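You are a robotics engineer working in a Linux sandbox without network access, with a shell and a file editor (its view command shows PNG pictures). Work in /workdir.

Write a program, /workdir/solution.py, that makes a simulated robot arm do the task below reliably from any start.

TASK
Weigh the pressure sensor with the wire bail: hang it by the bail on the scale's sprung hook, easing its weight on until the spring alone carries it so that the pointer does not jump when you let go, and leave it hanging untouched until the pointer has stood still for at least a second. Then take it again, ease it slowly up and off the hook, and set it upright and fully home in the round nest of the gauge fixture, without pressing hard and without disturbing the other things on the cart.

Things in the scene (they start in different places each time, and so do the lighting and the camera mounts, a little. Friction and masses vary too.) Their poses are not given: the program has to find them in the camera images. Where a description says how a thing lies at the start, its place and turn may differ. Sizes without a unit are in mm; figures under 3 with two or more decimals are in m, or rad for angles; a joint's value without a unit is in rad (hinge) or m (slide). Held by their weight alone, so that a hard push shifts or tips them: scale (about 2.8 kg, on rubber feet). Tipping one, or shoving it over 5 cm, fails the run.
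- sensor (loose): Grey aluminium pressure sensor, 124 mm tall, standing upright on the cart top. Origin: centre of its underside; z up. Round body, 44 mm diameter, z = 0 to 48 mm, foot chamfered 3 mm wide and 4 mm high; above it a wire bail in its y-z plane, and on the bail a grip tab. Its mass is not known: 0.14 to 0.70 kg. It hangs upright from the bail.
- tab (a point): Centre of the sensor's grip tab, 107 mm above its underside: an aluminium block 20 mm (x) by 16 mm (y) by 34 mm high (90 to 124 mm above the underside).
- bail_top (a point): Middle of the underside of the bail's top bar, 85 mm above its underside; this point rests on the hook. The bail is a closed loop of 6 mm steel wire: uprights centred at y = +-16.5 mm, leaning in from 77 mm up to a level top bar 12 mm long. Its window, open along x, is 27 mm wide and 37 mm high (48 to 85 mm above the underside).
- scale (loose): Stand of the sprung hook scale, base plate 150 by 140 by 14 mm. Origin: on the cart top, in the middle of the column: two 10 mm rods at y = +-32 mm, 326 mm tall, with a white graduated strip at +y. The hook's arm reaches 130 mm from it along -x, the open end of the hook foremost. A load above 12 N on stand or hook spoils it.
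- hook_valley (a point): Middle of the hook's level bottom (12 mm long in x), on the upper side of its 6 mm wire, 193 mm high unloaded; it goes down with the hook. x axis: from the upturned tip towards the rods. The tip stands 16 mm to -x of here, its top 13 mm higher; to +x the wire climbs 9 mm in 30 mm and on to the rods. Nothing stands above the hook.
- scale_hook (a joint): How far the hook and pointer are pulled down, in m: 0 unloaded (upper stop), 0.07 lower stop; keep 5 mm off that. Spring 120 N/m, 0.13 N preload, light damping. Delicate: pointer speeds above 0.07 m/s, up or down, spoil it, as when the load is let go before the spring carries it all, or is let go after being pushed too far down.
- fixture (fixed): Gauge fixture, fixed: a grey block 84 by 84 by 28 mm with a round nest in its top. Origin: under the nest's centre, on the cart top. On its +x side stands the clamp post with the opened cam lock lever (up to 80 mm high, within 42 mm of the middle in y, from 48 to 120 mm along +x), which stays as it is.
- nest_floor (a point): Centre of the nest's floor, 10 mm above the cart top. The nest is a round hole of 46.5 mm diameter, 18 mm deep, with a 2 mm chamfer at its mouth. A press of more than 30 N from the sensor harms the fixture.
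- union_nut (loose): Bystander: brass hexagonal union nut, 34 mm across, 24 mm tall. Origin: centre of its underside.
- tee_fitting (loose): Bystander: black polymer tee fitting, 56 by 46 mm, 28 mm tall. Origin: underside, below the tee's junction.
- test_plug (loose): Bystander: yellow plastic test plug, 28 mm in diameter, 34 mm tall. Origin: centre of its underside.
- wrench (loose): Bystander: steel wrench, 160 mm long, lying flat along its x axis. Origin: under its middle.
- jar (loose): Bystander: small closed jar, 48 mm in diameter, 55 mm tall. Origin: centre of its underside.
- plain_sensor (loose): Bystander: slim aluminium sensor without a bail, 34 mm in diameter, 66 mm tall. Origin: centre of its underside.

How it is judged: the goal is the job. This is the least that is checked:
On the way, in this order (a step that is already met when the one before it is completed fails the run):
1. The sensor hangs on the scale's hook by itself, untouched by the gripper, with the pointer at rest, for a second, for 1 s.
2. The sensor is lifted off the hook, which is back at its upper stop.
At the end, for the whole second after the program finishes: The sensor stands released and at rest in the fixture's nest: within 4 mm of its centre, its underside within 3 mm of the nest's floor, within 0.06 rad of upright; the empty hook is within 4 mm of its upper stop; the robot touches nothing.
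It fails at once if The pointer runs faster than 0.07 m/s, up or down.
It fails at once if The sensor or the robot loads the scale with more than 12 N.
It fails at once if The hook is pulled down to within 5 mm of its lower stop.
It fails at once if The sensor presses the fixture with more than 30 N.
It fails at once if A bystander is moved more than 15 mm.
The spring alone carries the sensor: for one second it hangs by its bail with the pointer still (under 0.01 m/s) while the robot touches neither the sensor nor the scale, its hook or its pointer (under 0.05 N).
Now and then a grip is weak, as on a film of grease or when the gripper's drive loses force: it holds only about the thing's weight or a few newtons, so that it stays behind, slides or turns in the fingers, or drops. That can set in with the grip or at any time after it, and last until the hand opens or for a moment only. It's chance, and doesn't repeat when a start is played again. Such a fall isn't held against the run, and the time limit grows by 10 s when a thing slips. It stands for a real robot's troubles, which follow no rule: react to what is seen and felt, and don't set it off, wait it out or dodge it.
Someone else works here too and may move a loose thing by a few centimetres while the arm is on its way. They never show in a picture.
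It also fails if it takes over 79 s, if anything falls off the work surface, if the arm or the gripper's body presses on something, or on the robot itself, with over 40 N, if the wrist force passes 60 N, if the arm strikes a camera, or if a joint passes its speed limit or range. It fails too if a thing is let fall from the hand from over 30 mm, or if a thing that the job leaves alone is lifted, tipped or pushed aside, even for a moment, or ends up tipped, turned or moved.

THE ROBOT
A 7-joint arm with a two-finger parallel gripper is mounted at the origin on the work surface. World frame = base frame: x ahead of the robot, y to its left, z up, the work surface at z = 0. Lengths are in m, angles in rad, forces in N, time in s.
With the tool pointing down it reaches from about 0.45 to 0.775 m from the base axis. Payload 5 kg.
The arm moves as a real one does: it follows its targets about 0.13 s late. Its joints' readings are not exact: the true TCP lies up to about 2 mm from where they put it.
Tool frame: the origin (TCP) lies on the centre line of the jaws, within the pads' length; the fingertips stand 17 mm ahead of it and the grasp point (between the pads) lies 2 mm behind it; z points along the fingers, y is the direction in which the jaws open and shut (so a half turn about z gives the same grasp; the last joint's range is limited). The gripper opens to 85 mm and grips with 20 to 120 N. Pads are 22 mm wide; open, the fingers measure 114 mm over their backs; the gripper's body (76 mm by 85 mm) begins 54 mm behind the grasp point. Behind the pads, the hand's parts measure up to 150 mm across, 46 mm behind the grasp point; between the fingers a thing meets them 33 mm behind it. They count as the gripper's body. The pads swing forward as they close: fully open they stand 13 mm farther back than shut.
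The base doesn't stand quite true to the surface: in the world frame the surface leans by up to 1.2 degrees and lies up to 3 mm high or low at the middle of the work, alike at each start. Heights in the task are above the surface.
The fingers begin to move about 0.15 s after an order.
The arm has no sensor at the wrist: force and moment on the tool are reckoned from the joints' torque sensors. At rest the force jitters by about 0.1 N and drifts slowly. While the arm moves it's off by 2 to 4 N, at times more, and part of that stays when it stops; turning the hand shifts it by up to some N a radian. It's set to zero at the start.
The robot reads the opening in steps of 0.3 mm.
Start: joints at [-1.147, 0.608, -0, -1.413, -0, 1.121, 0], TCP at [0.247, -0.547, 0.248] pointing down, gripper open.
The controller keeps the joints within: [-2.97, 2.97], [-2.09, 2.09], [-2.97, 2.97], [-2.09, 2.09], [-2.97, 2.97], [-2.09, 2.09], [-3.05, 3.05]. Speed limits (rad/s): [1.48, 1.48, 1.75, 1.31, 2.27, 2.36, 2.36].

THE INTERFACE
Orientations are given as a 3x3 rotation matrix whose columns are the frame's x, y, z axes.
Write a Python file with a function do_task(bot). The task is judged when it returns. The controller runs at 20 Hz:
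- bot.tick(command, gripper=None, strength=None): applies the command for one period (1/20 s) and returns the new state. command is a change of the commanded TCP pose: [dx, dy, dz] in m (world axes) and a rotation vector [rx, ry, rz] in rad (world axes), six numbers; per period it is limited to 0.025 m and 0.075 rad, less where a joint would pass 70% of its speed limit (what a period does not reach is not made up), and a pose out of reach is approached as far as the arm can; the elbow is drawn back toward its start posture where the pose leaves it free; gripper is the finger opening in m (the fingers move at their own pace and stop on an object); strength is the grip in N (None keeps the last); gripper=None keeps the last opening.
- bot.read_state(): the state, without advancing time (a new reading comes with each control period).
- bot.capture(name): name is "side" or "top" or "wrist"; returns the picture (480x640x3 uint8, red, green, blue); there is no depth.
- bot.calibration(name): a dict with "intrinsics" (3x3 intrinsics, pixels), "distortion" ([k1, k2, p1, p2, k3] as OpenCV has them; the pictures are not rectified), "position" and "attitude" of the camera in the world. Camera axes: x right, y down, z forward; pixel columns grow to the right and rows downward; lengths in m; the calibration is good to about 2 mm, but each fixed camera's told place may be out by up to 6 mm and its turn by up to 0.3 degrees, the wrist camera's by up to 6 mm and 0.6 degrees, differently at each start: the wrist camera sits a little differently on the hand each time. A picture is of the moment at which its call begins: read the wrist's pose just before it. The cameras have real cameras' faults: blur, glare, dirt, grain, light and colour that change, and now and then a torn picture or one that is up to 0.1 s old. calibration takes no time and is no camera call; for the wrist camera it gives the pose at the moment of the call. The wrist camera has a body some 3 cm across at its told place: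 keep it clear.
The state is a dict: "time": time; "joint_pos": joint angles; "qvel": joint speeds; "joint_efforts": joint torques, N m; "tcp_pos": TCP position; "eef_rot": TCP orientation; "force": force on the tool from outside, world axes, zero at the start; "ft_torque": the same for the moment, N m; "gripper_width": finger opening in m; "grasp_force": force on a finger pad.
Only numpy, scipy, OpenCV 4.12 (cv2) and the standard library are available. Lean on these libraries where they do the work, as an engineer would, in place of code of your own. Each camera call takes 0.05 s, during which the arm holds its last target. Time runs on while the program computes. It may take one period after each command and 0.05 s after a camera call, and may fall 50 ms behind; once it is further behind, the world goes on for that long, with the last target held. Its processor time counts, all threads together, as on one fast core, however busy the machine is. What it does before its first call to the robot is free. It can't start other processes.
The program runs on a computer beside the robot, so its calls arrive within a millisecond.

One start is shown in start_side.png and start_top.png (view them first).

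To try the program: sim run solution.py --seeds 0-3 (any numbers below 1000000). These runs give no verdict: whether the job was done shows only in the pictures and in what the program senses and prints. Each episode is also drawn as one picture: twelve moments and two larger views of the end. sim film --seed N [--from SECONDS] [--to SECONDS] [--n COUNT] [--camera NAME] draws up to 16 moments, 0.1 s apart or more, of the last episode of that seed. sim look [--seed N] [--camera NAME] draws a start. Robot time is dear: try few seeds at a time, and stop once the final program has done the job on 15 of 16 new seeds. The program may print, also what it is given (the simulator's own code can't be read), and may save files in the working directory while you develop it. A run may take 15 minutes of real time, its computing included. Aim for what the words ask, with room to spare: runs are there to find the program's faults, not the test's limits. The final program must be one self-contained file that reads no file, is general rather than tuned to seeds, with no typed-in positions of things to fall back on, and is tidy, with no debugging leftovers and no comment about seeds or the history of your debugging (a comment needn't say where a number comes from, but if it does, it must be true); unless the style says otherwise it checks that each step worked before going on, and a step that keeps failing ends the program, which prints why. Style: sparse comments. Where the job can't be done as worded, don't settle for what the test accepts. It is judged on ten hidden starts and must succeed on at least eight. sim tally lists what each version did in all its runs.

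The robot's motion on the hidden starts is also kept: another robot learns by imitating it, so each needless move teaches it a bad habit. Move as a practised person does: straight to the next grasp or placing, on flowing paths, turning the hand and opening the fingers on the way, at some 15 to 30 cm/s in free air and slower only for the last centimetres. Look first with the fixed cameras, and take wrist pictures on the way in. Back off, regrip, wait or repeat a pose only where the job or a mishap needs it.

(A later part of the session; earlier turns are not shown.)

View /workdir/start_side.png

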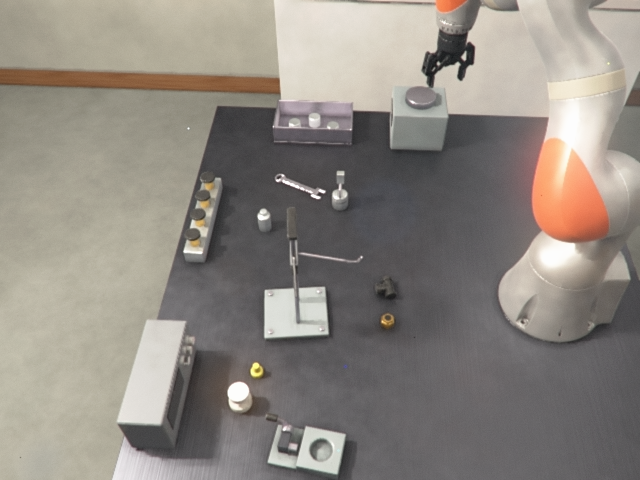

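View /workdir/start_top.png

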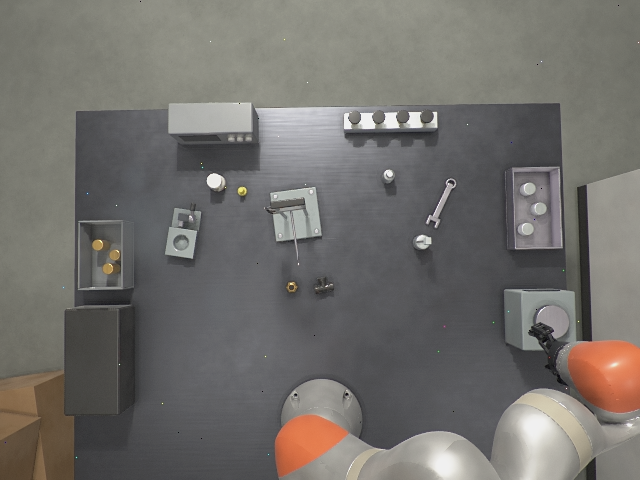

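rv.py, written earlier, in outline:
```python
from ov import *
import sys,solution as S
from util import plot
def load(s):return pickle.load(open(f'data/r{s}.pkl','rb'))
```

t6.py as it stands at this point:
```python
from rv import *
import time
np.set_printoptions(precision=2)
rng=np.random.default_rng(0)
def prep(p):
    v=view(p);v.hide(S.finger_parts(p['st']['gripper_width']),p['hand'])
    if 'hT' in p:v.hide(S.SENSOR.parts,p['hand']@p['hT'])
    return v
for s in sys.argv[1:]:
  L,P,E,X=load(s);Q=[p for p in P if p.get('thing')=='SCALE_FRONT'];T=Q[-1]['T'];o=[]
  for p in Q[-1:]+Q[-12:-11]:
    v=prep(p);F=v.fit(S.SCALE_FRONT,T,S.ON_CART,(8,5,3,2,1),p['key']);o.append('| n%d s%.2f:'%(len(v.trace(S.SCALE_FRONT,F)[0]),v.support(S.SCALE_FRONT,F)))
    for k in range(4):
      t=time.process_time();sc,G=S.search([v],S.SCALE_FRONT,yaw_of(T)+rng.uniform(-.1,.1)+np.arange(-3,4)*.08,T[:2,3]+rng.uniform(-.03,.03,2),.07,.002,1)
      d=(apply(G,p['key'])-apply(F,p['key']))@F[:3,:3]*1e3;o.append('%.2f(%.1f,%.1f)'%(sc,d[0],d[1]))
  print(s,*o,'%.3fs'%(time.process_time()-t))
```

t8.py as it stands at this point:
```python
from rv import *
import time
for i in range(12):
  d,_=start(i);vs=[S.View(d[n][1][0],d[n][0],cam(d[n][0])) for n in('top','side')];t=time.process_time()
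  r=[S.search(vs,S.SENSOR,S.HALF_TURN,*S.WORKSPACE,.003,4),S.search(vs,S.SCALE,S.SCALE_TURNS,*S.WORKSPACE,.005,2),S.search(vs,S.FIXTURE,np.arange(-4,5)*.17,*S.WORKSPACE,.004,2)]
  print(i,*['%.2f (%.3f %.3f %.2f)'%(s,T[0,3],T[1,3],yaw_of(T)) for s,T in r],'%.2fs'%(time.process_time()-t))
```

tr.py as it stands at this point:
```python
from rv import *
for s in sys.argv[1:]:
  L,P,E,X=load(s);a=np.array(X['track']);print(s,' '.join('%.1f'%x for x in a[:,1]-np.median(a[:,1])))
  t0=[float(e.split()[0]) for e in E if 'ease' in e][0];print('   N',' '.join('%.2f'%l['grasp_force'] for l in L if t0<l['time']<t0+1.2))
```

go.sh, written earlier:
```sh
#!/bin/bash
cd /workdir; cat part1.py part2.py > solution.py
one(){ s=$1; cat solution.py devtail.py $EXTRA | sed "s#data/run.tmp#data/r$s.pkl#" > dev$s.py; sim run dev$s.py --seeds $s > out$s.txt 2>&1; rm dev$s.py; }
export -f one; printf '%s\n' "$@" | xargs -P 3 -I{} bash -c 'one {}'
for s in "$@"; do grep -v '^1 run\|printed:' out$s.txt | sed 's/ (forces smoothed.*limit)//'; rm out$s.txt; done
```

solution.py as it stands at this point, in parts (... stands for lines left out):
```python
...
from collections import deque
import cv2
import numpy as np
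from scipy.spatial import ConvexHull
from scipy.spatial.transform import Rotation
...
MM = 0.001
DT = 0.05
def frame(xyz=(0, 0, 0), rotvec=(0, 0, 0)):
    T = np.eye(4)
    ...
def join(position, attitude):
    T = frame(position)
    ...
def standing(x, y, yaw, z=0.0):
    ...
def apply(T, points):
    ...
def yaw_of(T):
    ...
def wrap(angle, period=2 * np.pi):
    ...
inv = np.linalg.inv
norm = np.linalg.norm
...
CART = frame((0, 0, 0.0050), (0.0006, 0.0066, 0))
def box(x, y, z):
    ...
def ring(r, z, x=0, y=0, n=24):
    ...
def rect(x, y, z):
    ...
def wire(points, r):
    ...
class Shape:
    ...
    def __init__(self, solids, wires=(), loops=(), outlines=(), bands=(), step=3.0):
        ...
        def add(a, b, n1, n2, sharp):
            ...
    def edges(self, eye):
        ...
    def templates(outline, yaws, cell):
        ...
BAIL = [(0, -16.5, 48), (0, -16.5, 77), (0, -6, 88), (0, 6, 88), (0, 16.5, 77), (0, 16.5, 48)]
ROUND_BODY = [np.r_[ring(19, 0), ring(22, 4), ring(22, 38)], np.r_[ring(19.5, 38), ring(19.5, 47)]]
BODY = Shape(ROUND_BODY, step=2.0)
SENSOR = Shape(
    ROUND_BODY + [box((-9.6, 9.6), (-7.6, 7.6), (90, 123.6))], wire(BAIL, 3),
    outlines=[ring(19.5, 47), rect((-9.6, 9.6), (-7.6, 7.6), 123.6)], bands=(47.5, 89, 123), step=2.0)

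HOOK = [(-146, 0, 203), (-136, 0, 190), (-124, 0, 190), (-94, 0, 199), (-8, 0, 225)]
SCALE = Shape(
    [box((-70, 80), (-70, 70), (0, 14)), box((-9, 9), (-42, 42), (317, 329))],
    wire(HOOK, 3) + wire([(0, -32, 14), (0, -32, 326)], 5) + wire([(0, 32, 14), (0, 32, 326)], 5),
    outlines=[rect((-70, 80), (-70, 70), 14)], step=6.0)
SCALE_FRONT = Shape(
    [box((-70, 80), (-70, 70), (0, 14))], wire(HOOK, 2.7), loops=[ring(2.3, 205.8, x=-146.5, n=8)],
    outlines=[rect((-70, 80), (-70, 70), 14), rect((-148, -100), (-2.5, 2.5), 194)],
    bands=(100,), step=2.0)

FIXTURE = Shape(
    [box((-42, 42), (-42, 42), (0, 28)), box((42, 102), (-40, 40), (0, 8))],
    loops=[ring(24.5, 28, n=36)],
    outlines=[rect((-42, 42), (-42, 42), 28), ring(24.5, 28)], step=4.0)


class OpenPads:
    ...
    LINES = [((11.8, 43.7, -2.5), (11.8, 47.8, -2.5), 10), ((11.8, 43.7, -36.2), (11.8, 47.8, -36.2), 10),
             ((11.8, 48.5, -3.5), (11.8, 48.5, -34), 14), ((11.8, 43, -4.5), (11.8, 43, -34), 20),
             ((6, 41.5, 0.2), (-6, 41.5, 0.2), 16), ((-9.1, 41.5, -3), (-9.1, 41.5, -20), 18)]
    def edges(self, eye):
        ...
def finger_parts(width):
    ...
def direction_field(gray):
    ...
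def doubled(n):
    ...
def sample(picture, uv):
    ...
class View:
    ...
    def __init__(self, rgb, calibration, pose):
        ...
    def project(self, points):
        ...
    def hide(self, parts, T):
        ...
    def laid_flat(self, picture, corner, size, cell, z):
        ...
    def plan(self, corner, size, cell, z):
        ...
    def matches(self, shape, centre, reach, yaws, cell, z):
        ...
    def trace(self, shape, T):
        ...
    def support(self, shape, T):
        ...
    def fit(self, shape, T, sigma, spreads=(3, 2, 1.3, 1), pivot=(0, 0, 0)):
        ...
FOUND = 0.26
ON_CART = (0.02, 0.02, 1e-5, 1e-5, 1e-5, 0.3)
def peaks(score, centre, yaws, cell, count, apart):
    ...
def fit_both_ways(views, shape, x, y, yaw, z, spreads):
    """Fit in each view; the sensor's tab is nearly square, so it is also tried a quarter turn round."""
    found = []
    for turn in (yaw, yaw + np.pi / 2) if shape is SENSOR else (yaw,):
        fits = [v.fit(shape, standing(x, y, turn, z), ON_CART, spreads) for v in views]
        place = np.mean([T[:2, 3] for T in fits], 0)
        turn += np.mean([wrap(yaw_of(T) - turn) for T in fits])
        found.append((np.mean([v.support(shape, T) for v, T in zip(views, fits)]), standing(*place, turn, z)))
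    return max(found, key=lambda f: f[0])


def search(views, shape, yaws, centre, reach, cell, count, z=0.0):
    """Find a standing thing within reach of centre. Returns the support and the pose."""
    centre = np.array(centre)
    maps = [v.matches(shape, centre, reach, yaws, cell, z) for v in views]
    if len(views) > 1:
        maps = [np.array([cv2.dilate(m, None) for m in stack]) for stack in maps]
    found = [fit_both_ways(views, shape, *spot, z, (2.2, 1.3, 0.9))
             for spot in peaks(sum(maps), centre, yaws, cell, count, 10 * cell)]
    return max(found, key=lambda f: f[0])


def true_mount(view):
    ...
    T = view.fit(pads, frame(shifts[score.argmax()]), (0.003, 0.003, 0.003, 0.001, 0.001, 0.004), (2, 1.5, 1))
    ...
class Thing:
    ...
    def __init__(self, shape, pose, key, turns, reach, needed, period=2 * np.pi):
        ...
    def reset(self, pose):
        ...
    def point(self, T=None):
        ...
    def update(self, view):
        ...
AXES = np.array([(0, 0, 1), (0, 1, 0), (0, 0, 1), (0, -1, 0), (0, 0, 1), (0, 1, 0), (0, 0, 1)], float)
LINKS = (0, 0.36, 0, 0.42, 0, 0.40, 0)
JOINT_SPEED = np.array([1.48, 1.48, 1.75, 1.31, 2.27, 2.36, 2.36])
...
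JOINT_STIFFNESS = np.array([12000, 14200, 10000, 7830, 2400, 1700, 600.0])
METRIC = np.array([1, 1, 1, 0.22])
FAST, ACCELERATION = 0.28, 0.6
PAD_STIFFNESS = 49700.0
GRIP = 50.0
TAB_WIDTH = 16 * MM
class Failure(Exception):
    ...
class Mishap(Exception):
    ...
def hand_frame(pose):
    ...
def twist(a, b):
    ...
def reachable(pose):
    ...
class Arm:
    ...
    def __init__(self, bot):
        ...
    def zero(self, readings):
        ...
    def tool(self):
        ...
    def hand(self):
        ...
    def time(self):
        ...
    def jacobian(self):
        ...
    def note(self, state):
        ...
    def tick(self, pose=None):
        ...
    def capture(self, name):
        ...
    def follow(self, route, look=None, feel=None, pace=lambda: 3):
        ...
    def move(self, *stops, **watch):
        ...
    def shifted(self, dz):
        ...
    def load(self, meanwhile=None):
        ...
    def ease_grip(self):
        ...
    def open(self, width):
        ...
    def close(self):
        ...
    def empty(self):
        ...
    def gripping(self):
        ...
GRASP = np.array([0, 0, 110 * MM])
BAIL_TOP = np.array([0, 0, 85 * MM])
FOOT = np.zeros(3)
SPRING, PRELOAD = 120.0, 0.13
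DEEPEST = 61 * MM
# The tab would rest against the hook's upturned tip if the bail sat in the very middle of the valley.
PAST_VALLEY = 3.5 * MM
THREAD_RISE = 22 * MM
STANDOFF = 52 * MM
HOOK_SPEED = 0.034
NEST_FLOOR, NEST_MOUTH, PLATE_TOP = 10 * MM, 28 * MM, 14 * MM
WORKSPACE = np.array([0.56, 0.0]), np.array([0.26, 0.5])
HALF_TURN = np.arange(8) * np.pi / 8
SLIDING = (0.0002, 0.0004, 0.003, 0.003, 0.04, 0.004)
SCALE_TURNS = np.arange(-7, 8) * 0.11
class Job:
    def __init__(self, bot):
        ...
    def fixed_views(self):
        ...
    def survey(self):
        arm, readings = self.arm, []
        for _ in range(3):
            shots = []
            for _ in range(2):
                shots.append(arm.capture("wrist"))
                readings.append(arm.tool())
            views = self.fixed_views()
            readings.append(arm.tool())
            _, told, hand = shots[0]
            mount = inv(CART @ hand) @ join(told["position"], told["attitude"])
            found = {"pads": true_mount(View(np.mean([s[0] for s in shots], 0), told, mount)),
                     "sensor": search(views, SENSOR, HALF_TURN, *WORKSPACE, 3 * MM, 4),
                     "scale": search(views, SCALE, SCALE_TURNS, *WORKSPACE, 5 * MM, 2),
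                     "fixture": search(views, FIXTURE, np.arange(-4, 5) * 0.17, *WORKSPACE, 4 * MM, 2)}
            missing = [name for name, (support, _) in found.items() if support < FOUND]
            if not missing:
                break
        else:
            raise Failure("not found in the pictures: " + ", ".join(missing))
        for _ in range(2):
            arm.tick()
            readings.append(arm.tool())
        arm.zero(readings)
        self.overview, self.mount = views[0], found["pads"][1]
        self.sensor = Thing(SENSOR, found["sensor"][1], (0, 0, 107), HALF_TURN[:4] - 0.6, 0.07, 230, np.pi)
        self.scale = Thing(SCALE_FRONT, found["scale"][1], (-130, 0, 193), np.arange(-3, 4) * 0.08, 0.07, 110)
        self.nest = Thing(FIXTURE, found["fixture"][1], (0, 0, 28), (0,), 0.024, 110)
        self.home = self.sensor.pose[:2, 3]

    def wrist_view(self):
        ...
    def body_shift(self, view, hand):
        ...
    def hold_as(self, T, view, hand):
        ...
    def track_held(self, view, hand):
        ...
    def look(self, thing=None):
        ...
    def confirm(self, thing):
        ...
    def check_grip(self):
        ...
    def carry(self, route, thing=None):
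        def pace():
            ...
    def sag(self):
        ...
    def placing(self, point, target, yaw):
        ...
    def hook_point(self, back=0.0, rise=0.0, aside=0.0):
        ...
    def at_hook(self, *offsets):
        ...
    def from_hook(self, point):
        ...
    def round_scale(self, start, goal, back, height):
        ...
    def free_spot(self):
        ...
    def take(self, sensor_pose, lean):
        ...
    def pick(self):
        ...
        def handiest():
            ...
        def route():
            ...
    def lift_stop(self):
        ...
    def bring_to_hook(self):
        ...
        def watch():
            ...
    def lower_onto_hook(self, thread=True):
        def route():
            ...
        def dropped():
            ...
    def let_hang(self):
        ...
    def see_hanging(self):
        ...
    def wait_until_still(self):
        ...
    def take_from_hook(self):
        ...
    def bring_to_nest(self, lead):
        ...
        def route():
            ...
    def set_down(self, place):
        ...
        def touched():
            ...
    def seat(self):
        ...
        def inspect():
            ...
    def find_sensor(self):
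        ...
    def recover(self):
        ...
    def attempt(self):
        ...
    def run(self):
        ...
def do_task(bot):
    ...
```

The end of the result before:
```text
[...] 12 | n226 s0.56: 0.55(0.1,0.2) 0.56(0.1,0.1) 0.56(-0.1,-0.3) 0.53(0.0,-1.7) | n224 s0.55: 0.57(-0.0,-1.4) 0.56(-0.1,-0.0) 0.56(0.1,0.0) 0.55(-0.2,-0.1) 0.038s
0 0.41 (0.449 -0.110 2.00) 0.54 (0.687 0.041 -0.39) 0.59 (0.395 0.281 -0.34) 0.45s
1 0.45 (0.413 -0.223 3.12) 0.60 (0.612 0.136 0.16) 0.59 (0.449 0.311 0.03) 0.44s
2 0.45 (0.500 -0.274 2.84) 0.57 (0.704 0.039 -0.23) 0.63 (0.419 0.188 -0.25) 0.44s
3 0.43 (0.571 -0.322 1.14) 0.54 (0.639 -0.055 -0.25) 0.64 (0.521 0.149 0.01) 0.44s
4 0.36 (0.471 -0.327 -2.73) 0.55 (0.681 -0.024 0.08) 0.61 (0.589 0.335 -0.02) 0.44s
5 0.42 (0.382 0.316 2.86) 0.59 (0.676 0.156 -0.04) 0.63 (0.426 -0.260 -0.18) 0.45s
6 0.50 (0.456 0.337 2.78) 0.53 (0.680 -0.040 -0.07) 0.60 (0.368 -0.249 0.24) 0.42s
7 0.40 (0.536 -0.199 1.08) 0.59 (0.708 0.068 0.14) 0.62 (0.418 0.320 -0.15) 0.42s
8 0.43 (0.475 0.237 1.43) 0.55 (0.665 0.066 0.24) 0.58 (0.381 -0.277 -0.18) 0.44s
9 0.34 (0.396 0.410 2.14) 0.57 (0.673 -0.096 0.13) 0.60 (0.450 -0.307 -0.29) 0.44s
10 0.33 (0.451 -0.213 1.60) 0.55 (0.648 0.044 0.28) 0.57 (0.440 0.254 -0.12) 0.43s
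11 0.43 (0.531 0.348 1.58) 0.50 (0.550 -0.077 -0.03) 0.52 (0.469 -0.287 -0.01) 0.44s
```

```bash
cd /workdir; cat > t9.py <<'E'
from rv import *
PL=S.Shape([S.box((-70,80),(-70,70),(0,14))],step=2.)
ims=[]
for s in sys.argv[1:]:
  L,P,E,X=load(s);Q=[p for p in P if p.get('thing')=='SCALE_FRONT'];T=Q[-1]['T'];o=[]
  for p in Q[-1:]+Q[-8:-7]:
    v=view(p);F=v.fit(PL,T,S.ON_CART,(8,5,3,2,1),p['key'])
    xs=np.linspace(-134,-95,20);ys=np.linspace(-8,8,65);H=np.array(S.HOOK,float)
    pts=np.array([[(x,y,np.interp(x,H[:,0],H[:,2])) for y in ys] for x in xs])*MM
    g=sample(v.gray,v.project(apply(F,pts.reshape(-1,3))).reshape(20,65,2));prof=np.median(abs(np.gradient(g,axis=1)),0);e=np.sqrt(prof);e=np.maximum(e-np.percentile(e,20),0)
    c=0
    for k in range(5):w=e*(abs(ys-c)<4.5);c=(w*ys).sum()/w.sum()
    o.append('plate-used %.1f  wire-plate %.1f s%.2f'%(((apply(F,p['key'])-apply(T,p['key']))@F[:3,1])*1e3,c,v.support(PL,F)))
  im=cv2.cvtColor(cv2.resize(g,(390,200)).astype(np.uint8),8)
  for y in(-3,3):cv2.line(im,(int((y+8.125)*24),0),(int((y+8.125)*24),30),(0,0,255))
  cv2.line(im,(int((c+8.125)*24),170),(int((c+8.125)*24),200),(0,255,0));ims.append(txt(im,s))
  print(s,*o,[e for e in E if e.startswith('load')][1:2])
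mosaic(ims,'z.png',4)
E
python3 t9.py 0 1 2 3 4 5 6 8 9 10 11 12
```

View /workdir/z.png

```text
0 plate-used 1.3  wire-plate -0.0 s0.65 plate-used 1.1  wire-plate 0.1 s0.64 ['load [ 0.42 -0.95 -0.07]']
1 plate-used 0.5  wire-plate 0.7 s0.55 plate-used 0.8  wire-plate 0.5 s0.55 ['load [0.51 0.04 0.16]']
2 plate-used -0.2  wire-plate 1.4 s0.63 plate-used -0.2  wire-plate 1.4 s0.63 ['load [ 0.42 -0.4   0.21]']
3 plate-used -1.5  wire-plate 0.1 s0.58 plate-used -1.5  wire-plate 0.1 s0.58 ['load [ 0.43 -0.74  0.05]']
4 plate-used 1.5  wire-plate 0.4 s0.61 plate-used 1.4  wire-plate 0.4 s0.61 ['load [ 1.   -0.17  0.17]']
5 plate-used 0.8  wire-plate 0.8 s0.57 plate-used 0.4  wire-plate 1.1 s0.58 ['load [ 3.25 -0.07 -0.02]']
6 plate-used -1.6  wire-plate -0.3 s0.59 plate-used -1.4  wire-plate -0.6 s0.59 ['load [0.6  0.11 0.09]']
8 plate-used 7.2  wire-plate 0.2 s0.60 plate-used 7.1  wire-plate 0.2 s0.61 []
9 plate-used 0.1  wire-plate 0.9 s0.61 plate-used 0.1  wire-plate 0.9 s0.61 ['load [-0.45 -0.08 -0.01]']
10 plate-used 1.6  wire-plate -0.4 s0.60 plate-used 1.7  wire-plate -0.5 s0.61 ['load [0.63 0.46 0.11]']
11 plate-used -2.5  wire-plate 1.3 s0.63 plate-used -2.5  wire-plate 1.3 s0.64 ['load [2.69 0.24 0.59]']
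12 plate-used -0.3  wire-plate -0.4 s0.59 plate-used -0.3  wire-plate -0.3 s0.59 ['load [0.98 0.24 0.01]']
```

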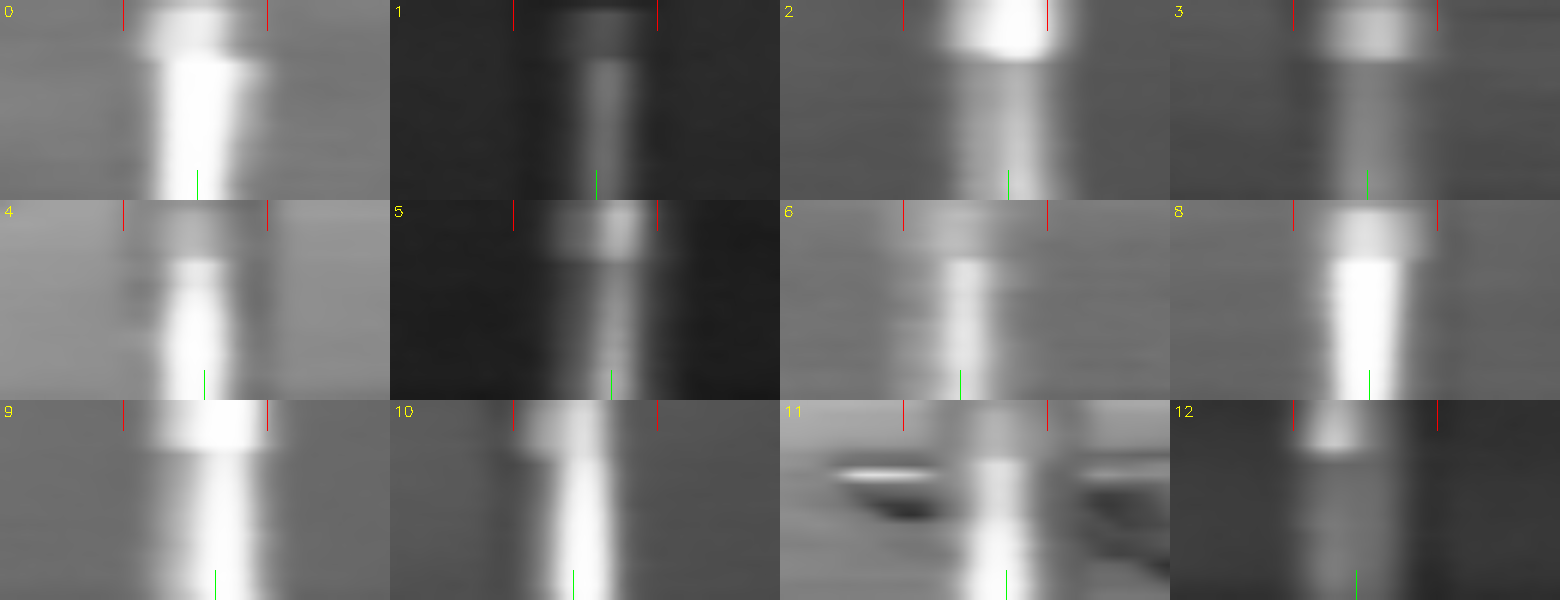

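```bash
cd /workdir; python3 - <<'E'
s=open('part1.py').read()
a=s.index("SCALE = Shape(");b=s.index("FIXTURE = Shape")
s=s[:a]+'''PLATE, PLATE_OUTLINE = box((-70, 80), (-70, 70), (0, 14)), rect((-70, 80), (-70, 70), 14)
SCALE = Shape(
    [PLATE, box((-9, 9), (-42, 42), (317, 329))],
    wire(HOOK, 3) + wire([(0, -32, 14), (0, -32, 326)], 5) + wire([(0, 32, 14), (0, 32, 326)], 5),
    outlines=[PLATE_OUTLINE], step=6.0)
# From close by, glints hide the wire's true edges; the plate gives the hook's place more exactly.
SCALE_FRONT = Shape([PLATE], outlines=[PLATE_OUTLINE], step=2.0)

'''+s[b:]
s=s.replace('''    return max(found, key=lambda f: f[0])


def true_mount''','''    support, T = max(found, key=lambda f: f[0])
    if shape is SENSOR and len(views) > 1:
        found.append(fit_both_ways(views, shape, *T[:2, 3], yaw_of(T) + np.pi / 4, z, (2.2, 1.3, 0.9)))
    return max(found, key=lambda f: f[0])


def true_mount''').replace("    support, T = max(found, key=lambda f: f[0])\n    if shape is SENSOR and len(views) > 1:\n","    if shape is SENSOR and len(views) > 1:\n        T = max(found, key=lambda f: f[0])[1]\n")
open('part1.py','w').write(s)
s=open('part2.py').read()
s=s.replace("0.08, 0.07, 110)","0.08, 0.07, 80)").replace("STANDOFF = 52","STANDOFF = 48")
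open('part2.py','w').write(s)
E
cat part1.py part2.py > solution.py; export OMP_NUM_THREADS=1; python3 t6.py 0 1 2 3 4 5 6 8 9 10 11 12 | cut -c1-170;python3 t8.py | cut -c1-30;  ./go.sh 8 13 14 15 16 17; python3 tr.py 8 13 14 15 16 17
```

```text
0 | n176 s0.65: 0.62(-0.1,1.3) 0.62(-0.0,1.3) 0.65(0.0,-0.2) 0.65(0.1,-0.2) | n175 s0.65: 0.64(0.0,-0.1) 0.64(0.0,-0.1) 0.62(-0.1,1.6) 0.64(0.0,-0.1) 0.025s
1 | n175 s0.55: 0.36(-68.9,68.1) 0.55(0.0,-0.0) 0.34(-68.9,64.9) 0.55(-0.0,0.0) | n174 s0.57: 0.57(-0.0,0.0) 0.29(-52.6,67.2) 0.39(-68.3,74.4) 0.37(-67.8,64.7) 0.024s
2 | n177 s0.63: 0.62(-0.0,0.7) 0.62(-0.1,0.4) 0.29(-103.3,47.4) 0.63(0.0,0.2) | n177 s0.63: 0.63(0.0,0.1) 0.63(0.0,-0.2) 0.63(0.0,-0.0) 0.63(0.0,-0.1) 0.025s
3 | n172 s0.58: 0.57(0.1,-0.2) 0.57(0.1,-0.2) 0.57(0.0,-0.2) 0.58(0.1,-0.1) | n172 s0.58: 0.57(-0.0,-0.0) 0.57(-0.1,1.3) 0.58(-0.1,-0.1) 0.57(-0.0,0.0) 0.025s
4 | n173 s0.61: 0.61(0.0,0.5) 0.61(0.1,0.0) 0.61(0.1,0.9) 0.61(0.1,-0.1) | n173 s0.62: 0.62(0.0,-0.4) 0.62(0.0,-0.4) 0.62(-0.0,-0.4) 0.62(0.0,-0.4) 0.023s
5 | n169 s0.57: 0.57(0.1,-0.2) 0.56(0.0,0.0) 0.57(0.1,-0.3) 0.56(-0.2,0.2) | n169 s0.58: 0.57(0.0,0.1) 0.58(0.0,0.1) 0.56(-0.2,0.9) 0.56(-0.2,1.0) 0.024s
6 | n173 s0.59: 0.59(0.0,0.1) 0.59(0.0,-0.1) 0.59(0.1,0.3) 0.58(-0.1,0.9) | n174 s0.61: 0.61(-0.0,-0.0) 0.61(0.0,-0.1) 0.61(0.0,-0.0) 0.60(-0.0,0.5) 0.025s
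8 | n171 s0.60: 0.60(0.0,0.1) 0.59(-0.0,-0.0) 0.60(0.0,0.1) 0.60(0.1,0.1) | n173 s0.60: 0.60(0.0,0.0) 0.61(-0.1,0.4) 0.60(0.0,-0.0) 0.60(0.0,0.0) 0.024s
9 | n172 s0.61: 0.61(0.1,0.0) 0.61(-0.0,-0.2) 0.61(0.1,-0.0) 0.61(0.0,-0.1) | n173 s0.61: 0.61(0.1,-0.0) 0.61(0.1,-0.1) 0.61(0.1,-0.2) 0.61(-0.0,0.3) 0.024s
10 | n176 s0.60: 0.59(0.0,-0.1) 0.59(0.0,0.0) 0.60(0.0,1.3) 0.59(-0.1,1.2) | n176 s0.61: 0.61(-0.0,1.3) 0.60(0.0,-0.1) 0.60(0.0,-0.2) 0.61(0.0,0.0) 0.025s
11 | n185 s0.63: 0.63(-0.0,0.1) 0.63(-0.0,0.1) 0.49(-36.9,-93.3) 0.63(-0.0,0.1) | n186 s0.63: 0.63(-0.0,0.1) 0.63(-0.0,0.0) 0.63(-0.0,0.1) 0.63(-0.0,0.1) 0.023s
12 | n171 s0.59: 0.58(0.1,-0.1) 0.58(0.1,-0.3) 0.58(0.1,-0.1) 0.58(-0.0,0.0) | n170 s0.60: 0.60(0.2,-0.1) 0.60(0.0,-0.1) 0.60(-0.0,0.6) 0.58(-0.2,0.4) 0.023s
0 0.44 (0.449 -0.110 -1.66) 0.
1 0.45 (0.413 -0.223 3.12) 0.6
2 0.45 (0.500 -0.274 2.84) 0.5
3 0.43 (0.571 -0.322 1.14) 0.5
4 0.38 (0.471 -0.326 -1.78) 0.
5 0.42 (0.382 0.316 2.86) 0.59
6 0.50 (0.456 0.337 2.78) 0.53
7 0.40 (0.536 -0.199 1.08) 0.5
8 0.43 (0.475 0.237 -2.15) 0.5
9 0.38 (0.396 0.410 2.70) 0.57
10 0.37 (0.451 -0.213 -2.40) 0
11 0.43 (0.531 0.348 1.58) 0.5
seed 8: ran (29.36 s, 1.26 s of it while the program computed)
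  peaks: {'wrist_N': 11.25, 'joint_speed': 0.52}; upsets: ['sensor was moved 16 mm at 4.1 s']
    weighed: the spring carries 5.54 N
    16.9 s: the sensor slipped
    set down -1.0 mm from the expected floor; seen seated in 4 of 4 pictures
    done: the sensor is weighed and stands in the nest
    0.82 pick | 5.38 take | held [ 0.08  0.82  0.12  0.08  0.02 -0.17] | 6.17 bring_to_hook | load [-0.21 -0.02 -5.54] | 9.88 lower_onto_hook | 12.38 let_hang | load [0.85 0.4  0.19] | 12.97 ease_grip | 13.88 wait_until_still | 15.97 take_from_hook | 15.97 take | held [-1.03  0.39  0.05 -0.01 -0.69  0.08] | 16.68 bring_to_nest | 16.93 recover | 16.98 lower_onto_hook | 17.27 let_hang | load [-0.95  1.18  0.02] | 17.93 ease_grip | 19.48 take_from_hook | 19.48 take | held [-1.64  0.51  0.06  0.11 -0.62 -0.01] | 20.18 bring_to_nest | 24.23 seat | 24.23 set_down
seed 8 drawn, picture: /workdir/pics/film_31_8.png
seed 13: ran (22.52 s, 1.07 s of it while the program computed)
  peaks: {'wrist_N': 10.2, 'joint_speed': 0.5}; upsets: ['sensor was moved 32 mm at 2.3 s']
    weighed: the spring carries 3.22 N
    set down -0.1 mm from the expected floor; seen seated in 4 of 4 pictures
    done: the sensor is weighed and stands in the nest
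    0.79 pick | 4.04 take | held [-0.48  0.46  0.09  0.05  0.01  0.06] | 4.84 bring_to_hook | load [-0.14  0.03 -3.22] | 7.99 lower_onto_hook | 9.89 let_hang | load [-0.38  0.25  0.11] | 10.54 ease_grip | 11.49 wait_until_still | 13.59 take_from_hook | 13.59 take | held [-0.23  0.24  0.07  0.19 -0.2  -0.09] | 14.29 bring_to_nest | 17.69 seat | 17.69 set_down
seed 13 drawn, picture: /workdir/pics/film_32_13.png
seed 14: ran (23.29 s, 0.99 s of it while the program computed)
  peaks: {'wrist_N': 11.58, 'joint_speed': 0.5}
    weighed: the spring carries 2.47 N
    set down -1.1 mm from the expected floor; seen seated in 4 of 4 pictures
    done: the sensor is weighed and stands in the nest
    0.75 pick | 5.20 take | held [ 0.31  0.05  0.12  0.02  0.09 -0.  ] | 6.00 bring_to_hook | load [ 0.    0.14 -2.47] | 9.15 lower_onto_hook | 10.90 let_hang | load [0.48 0.28 0.07] | 11.50 ease_grip | 12.40 wait_until_still | 14.50 take_from_hook | 14.50 take | held [ 0.36  0.11  0.09  0.08  0.26 -0.12] | 15.20 bring_to_nest | 18.30 seat | 18.30 set_down
seed 14 drawn, picture: /workdir/pics/film_33_14.png
seed 15: ran (23.54 s, 1.09 s of it while the program computed)
  peaks: {'wrist_N': 8.96, 'joint_speed': 0.49}
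    weighed: the spring carries 2.65 N
    set down -0.8 mm from the expected floor; seen seated in 4 of 4 pictures
    done: the sensor is weighed and stands in the nest
    0.79 pick | 5.04 take | held [-0.08  0.24  0.11  0.24  0.01 -0.1 ] | 5.84 bring_to_hook | load [ 0.27  0.12 -2.65] | 9.14 lower_onto_hook | 10.89 let_hang | load [0.39 0.31 0.14] | 11.49 ease_grip | 12.39 wait_until_still | 14.49 take_from_hook | 14.49 take | held [ 0.34  0.33  0.05  0.37  0.36 -0.24] | 15.19 bring_to_nest | 18.54 seat | 18.54 set_down
seed 15 drawn, picture: /workdir/pics/film_34_15.png
seed 16: ran (24.12 s, 1.12 s of it while the program computed)
  peaks: {'wrist_N': 8.81, 'joint_speed': 0.4}; upsets: ['sensor was moved 20 mm at 2.1 s']
    weighed: the spring carries 6.52 N
    set down -0.5 mm from the expected floor; seen seated in 4 of 4 pictures
    done: the sensor is weighed and stands in the nest
    0.82 pick | 3.58 take | held [ 0.02  0.76  0.11  0.22  0.03 -0.21] | 4.38 bring_to_hook | load [-0.17 -0.05 -6.52] | 6.88 lower_onto_hook | 9.62 let_hang | load [ 1.21 -0.26  0.11] | 10.22 ease_grip | 11.78 wait_until_still | 14.38 take_from_hook | 14.38 take | held [-0.3   0.03  0.07 -0.08 -0.31  0.01] | 15.07 bring_to_nest | 19.23 seat | 19.23 set_down
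seed 16 drawn, picture: /workdir/pics/film_35_16.png
seed 17: ran (23.47 s, 1.07 s of it while the program computed)
  peaks: {'wrist_N': 10.56, 'joint_speed': 0.44}
    weighed: the spring carries 5.06 N
    set down -1.2 mm from the expected floor; seen seated in 4 of 4 pictures
    done: the sensor is weighed and stands in the nest
    0.79 pick | 4.44 take | held [-0.11  0.37  0.11 -0.09 -0.05  0.07] | 5.24 bring_to_hook | load [ 0.12  0.09 -5.06] | 6.94 lower_onto_hook | 9.29 let_hang | load [1.01 0.4  0.18] | 9.94 ease_grip | 10.99 wait_until_still | 13.49 take_from_hook | 13.49 take | held [-0.26  0.22  0.07  0.17 -0.09 -0.06] | 14.19 bring_to_nest | 18.44 seat | 18.44 set_down
seed 17 drawn, picture: /workdir/pics/film_36_17.png
8 0.3 0.3 -0.1 -0.3 0.1 0.2 0.1 -0.1 0.0 -0.0 0.0 -0.0 0.0 -0.0 0.0 -0.0 -0.0 -0.0 -0.0 0.0 0.0
   N 49.62 49.63 49.63 8.30 7.45 7.44 7.44 7.44 6.42 5.20 3.73 1.95 0.10 0.05 0.04 0.02 0.00 0.00 0.00 0.00
13 0.1 0.2 0.1 -0.0 0.1 0.1 0.0 -0.1 -0.0 0.2 0.1 0.1 0.0 -0.1 -0.0 -0.2 -0.2 0.0 -0.2 -0.2 -0.0
   N 49.21 49.20 49.19 8.27 7.41 7.41 7.41 7.41 6.39 5.18 3.73 1.97 0.34 0.12 0.09 0.03 0.03 0.00 0.00 0.00 0.00
14 0.2 -0.2 -0.3 0.2 0.0 -0.0 -0.0 -0.0 0.0 0.1 -0.0 0.1 -0.1 -0.0 0.1 0.0 0.1 -0.0 0.0 -0.1 0.0
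   N 49.10 49.10 49.10 8.63 7.87 7.86 7.86 7.86 6.93 5.86 4.66 3.38 0.07 0.05 0.03 0.02 0.00 0.00 0.00 0.00
15 0.2 0.7 -0.2 -0.1 0.4 0.3 -0.4 -0.1 -0.0 0.3 0.3 -0.1 -0.2 -0.1 0.2 0.2 0.0 -0.1 -0.0 0.2 0.2
   N 49.09 49.10 49.11 9.04 8.33 8.31 8.31 8.31 7.41 6.37 4.70 1.36 0.11 0.07 0.07 0.07 0.00 0.00 0.00 0.00
16 -0.3 1.3 1.2 -0.1 -0.2 0.0 0.3 0.8 -0.0 0.0 0.1 -0.1 1.0 -0.1 -0.0 0.1 0.1 -0.0 -0.1 0.0 0.1 -0.1 -0.2 -0.1 -0.1 0.1
   N 49.62 49.62 49.62 8.28 7.39 7.38 7.38 7.38 6.39 5.20 3.80 2.14 0.23 0.19 0.18 0.17 0.17 0.17 0.17 0.17 0.17 0.17 0.17
17 -0.4 1.0 0.1 -0.9 -0.9 0.2 0.3 -0.5 -0.6 -0.1 0.3 0.0 -0.3 -0.1 0.2 0.2 0.0 -0.0 -0.2 -0.0 0.2 0.0 0.1 -0.0 0.0
   N 49.49 49.47 49.47 9.21 8.50 8.49 8.49 8.49 7.59 6.54 5.39 3.60 0.13 0.13 0.12 0.12 0.12 0.11 0.11 0.00 0.00 0.00
```

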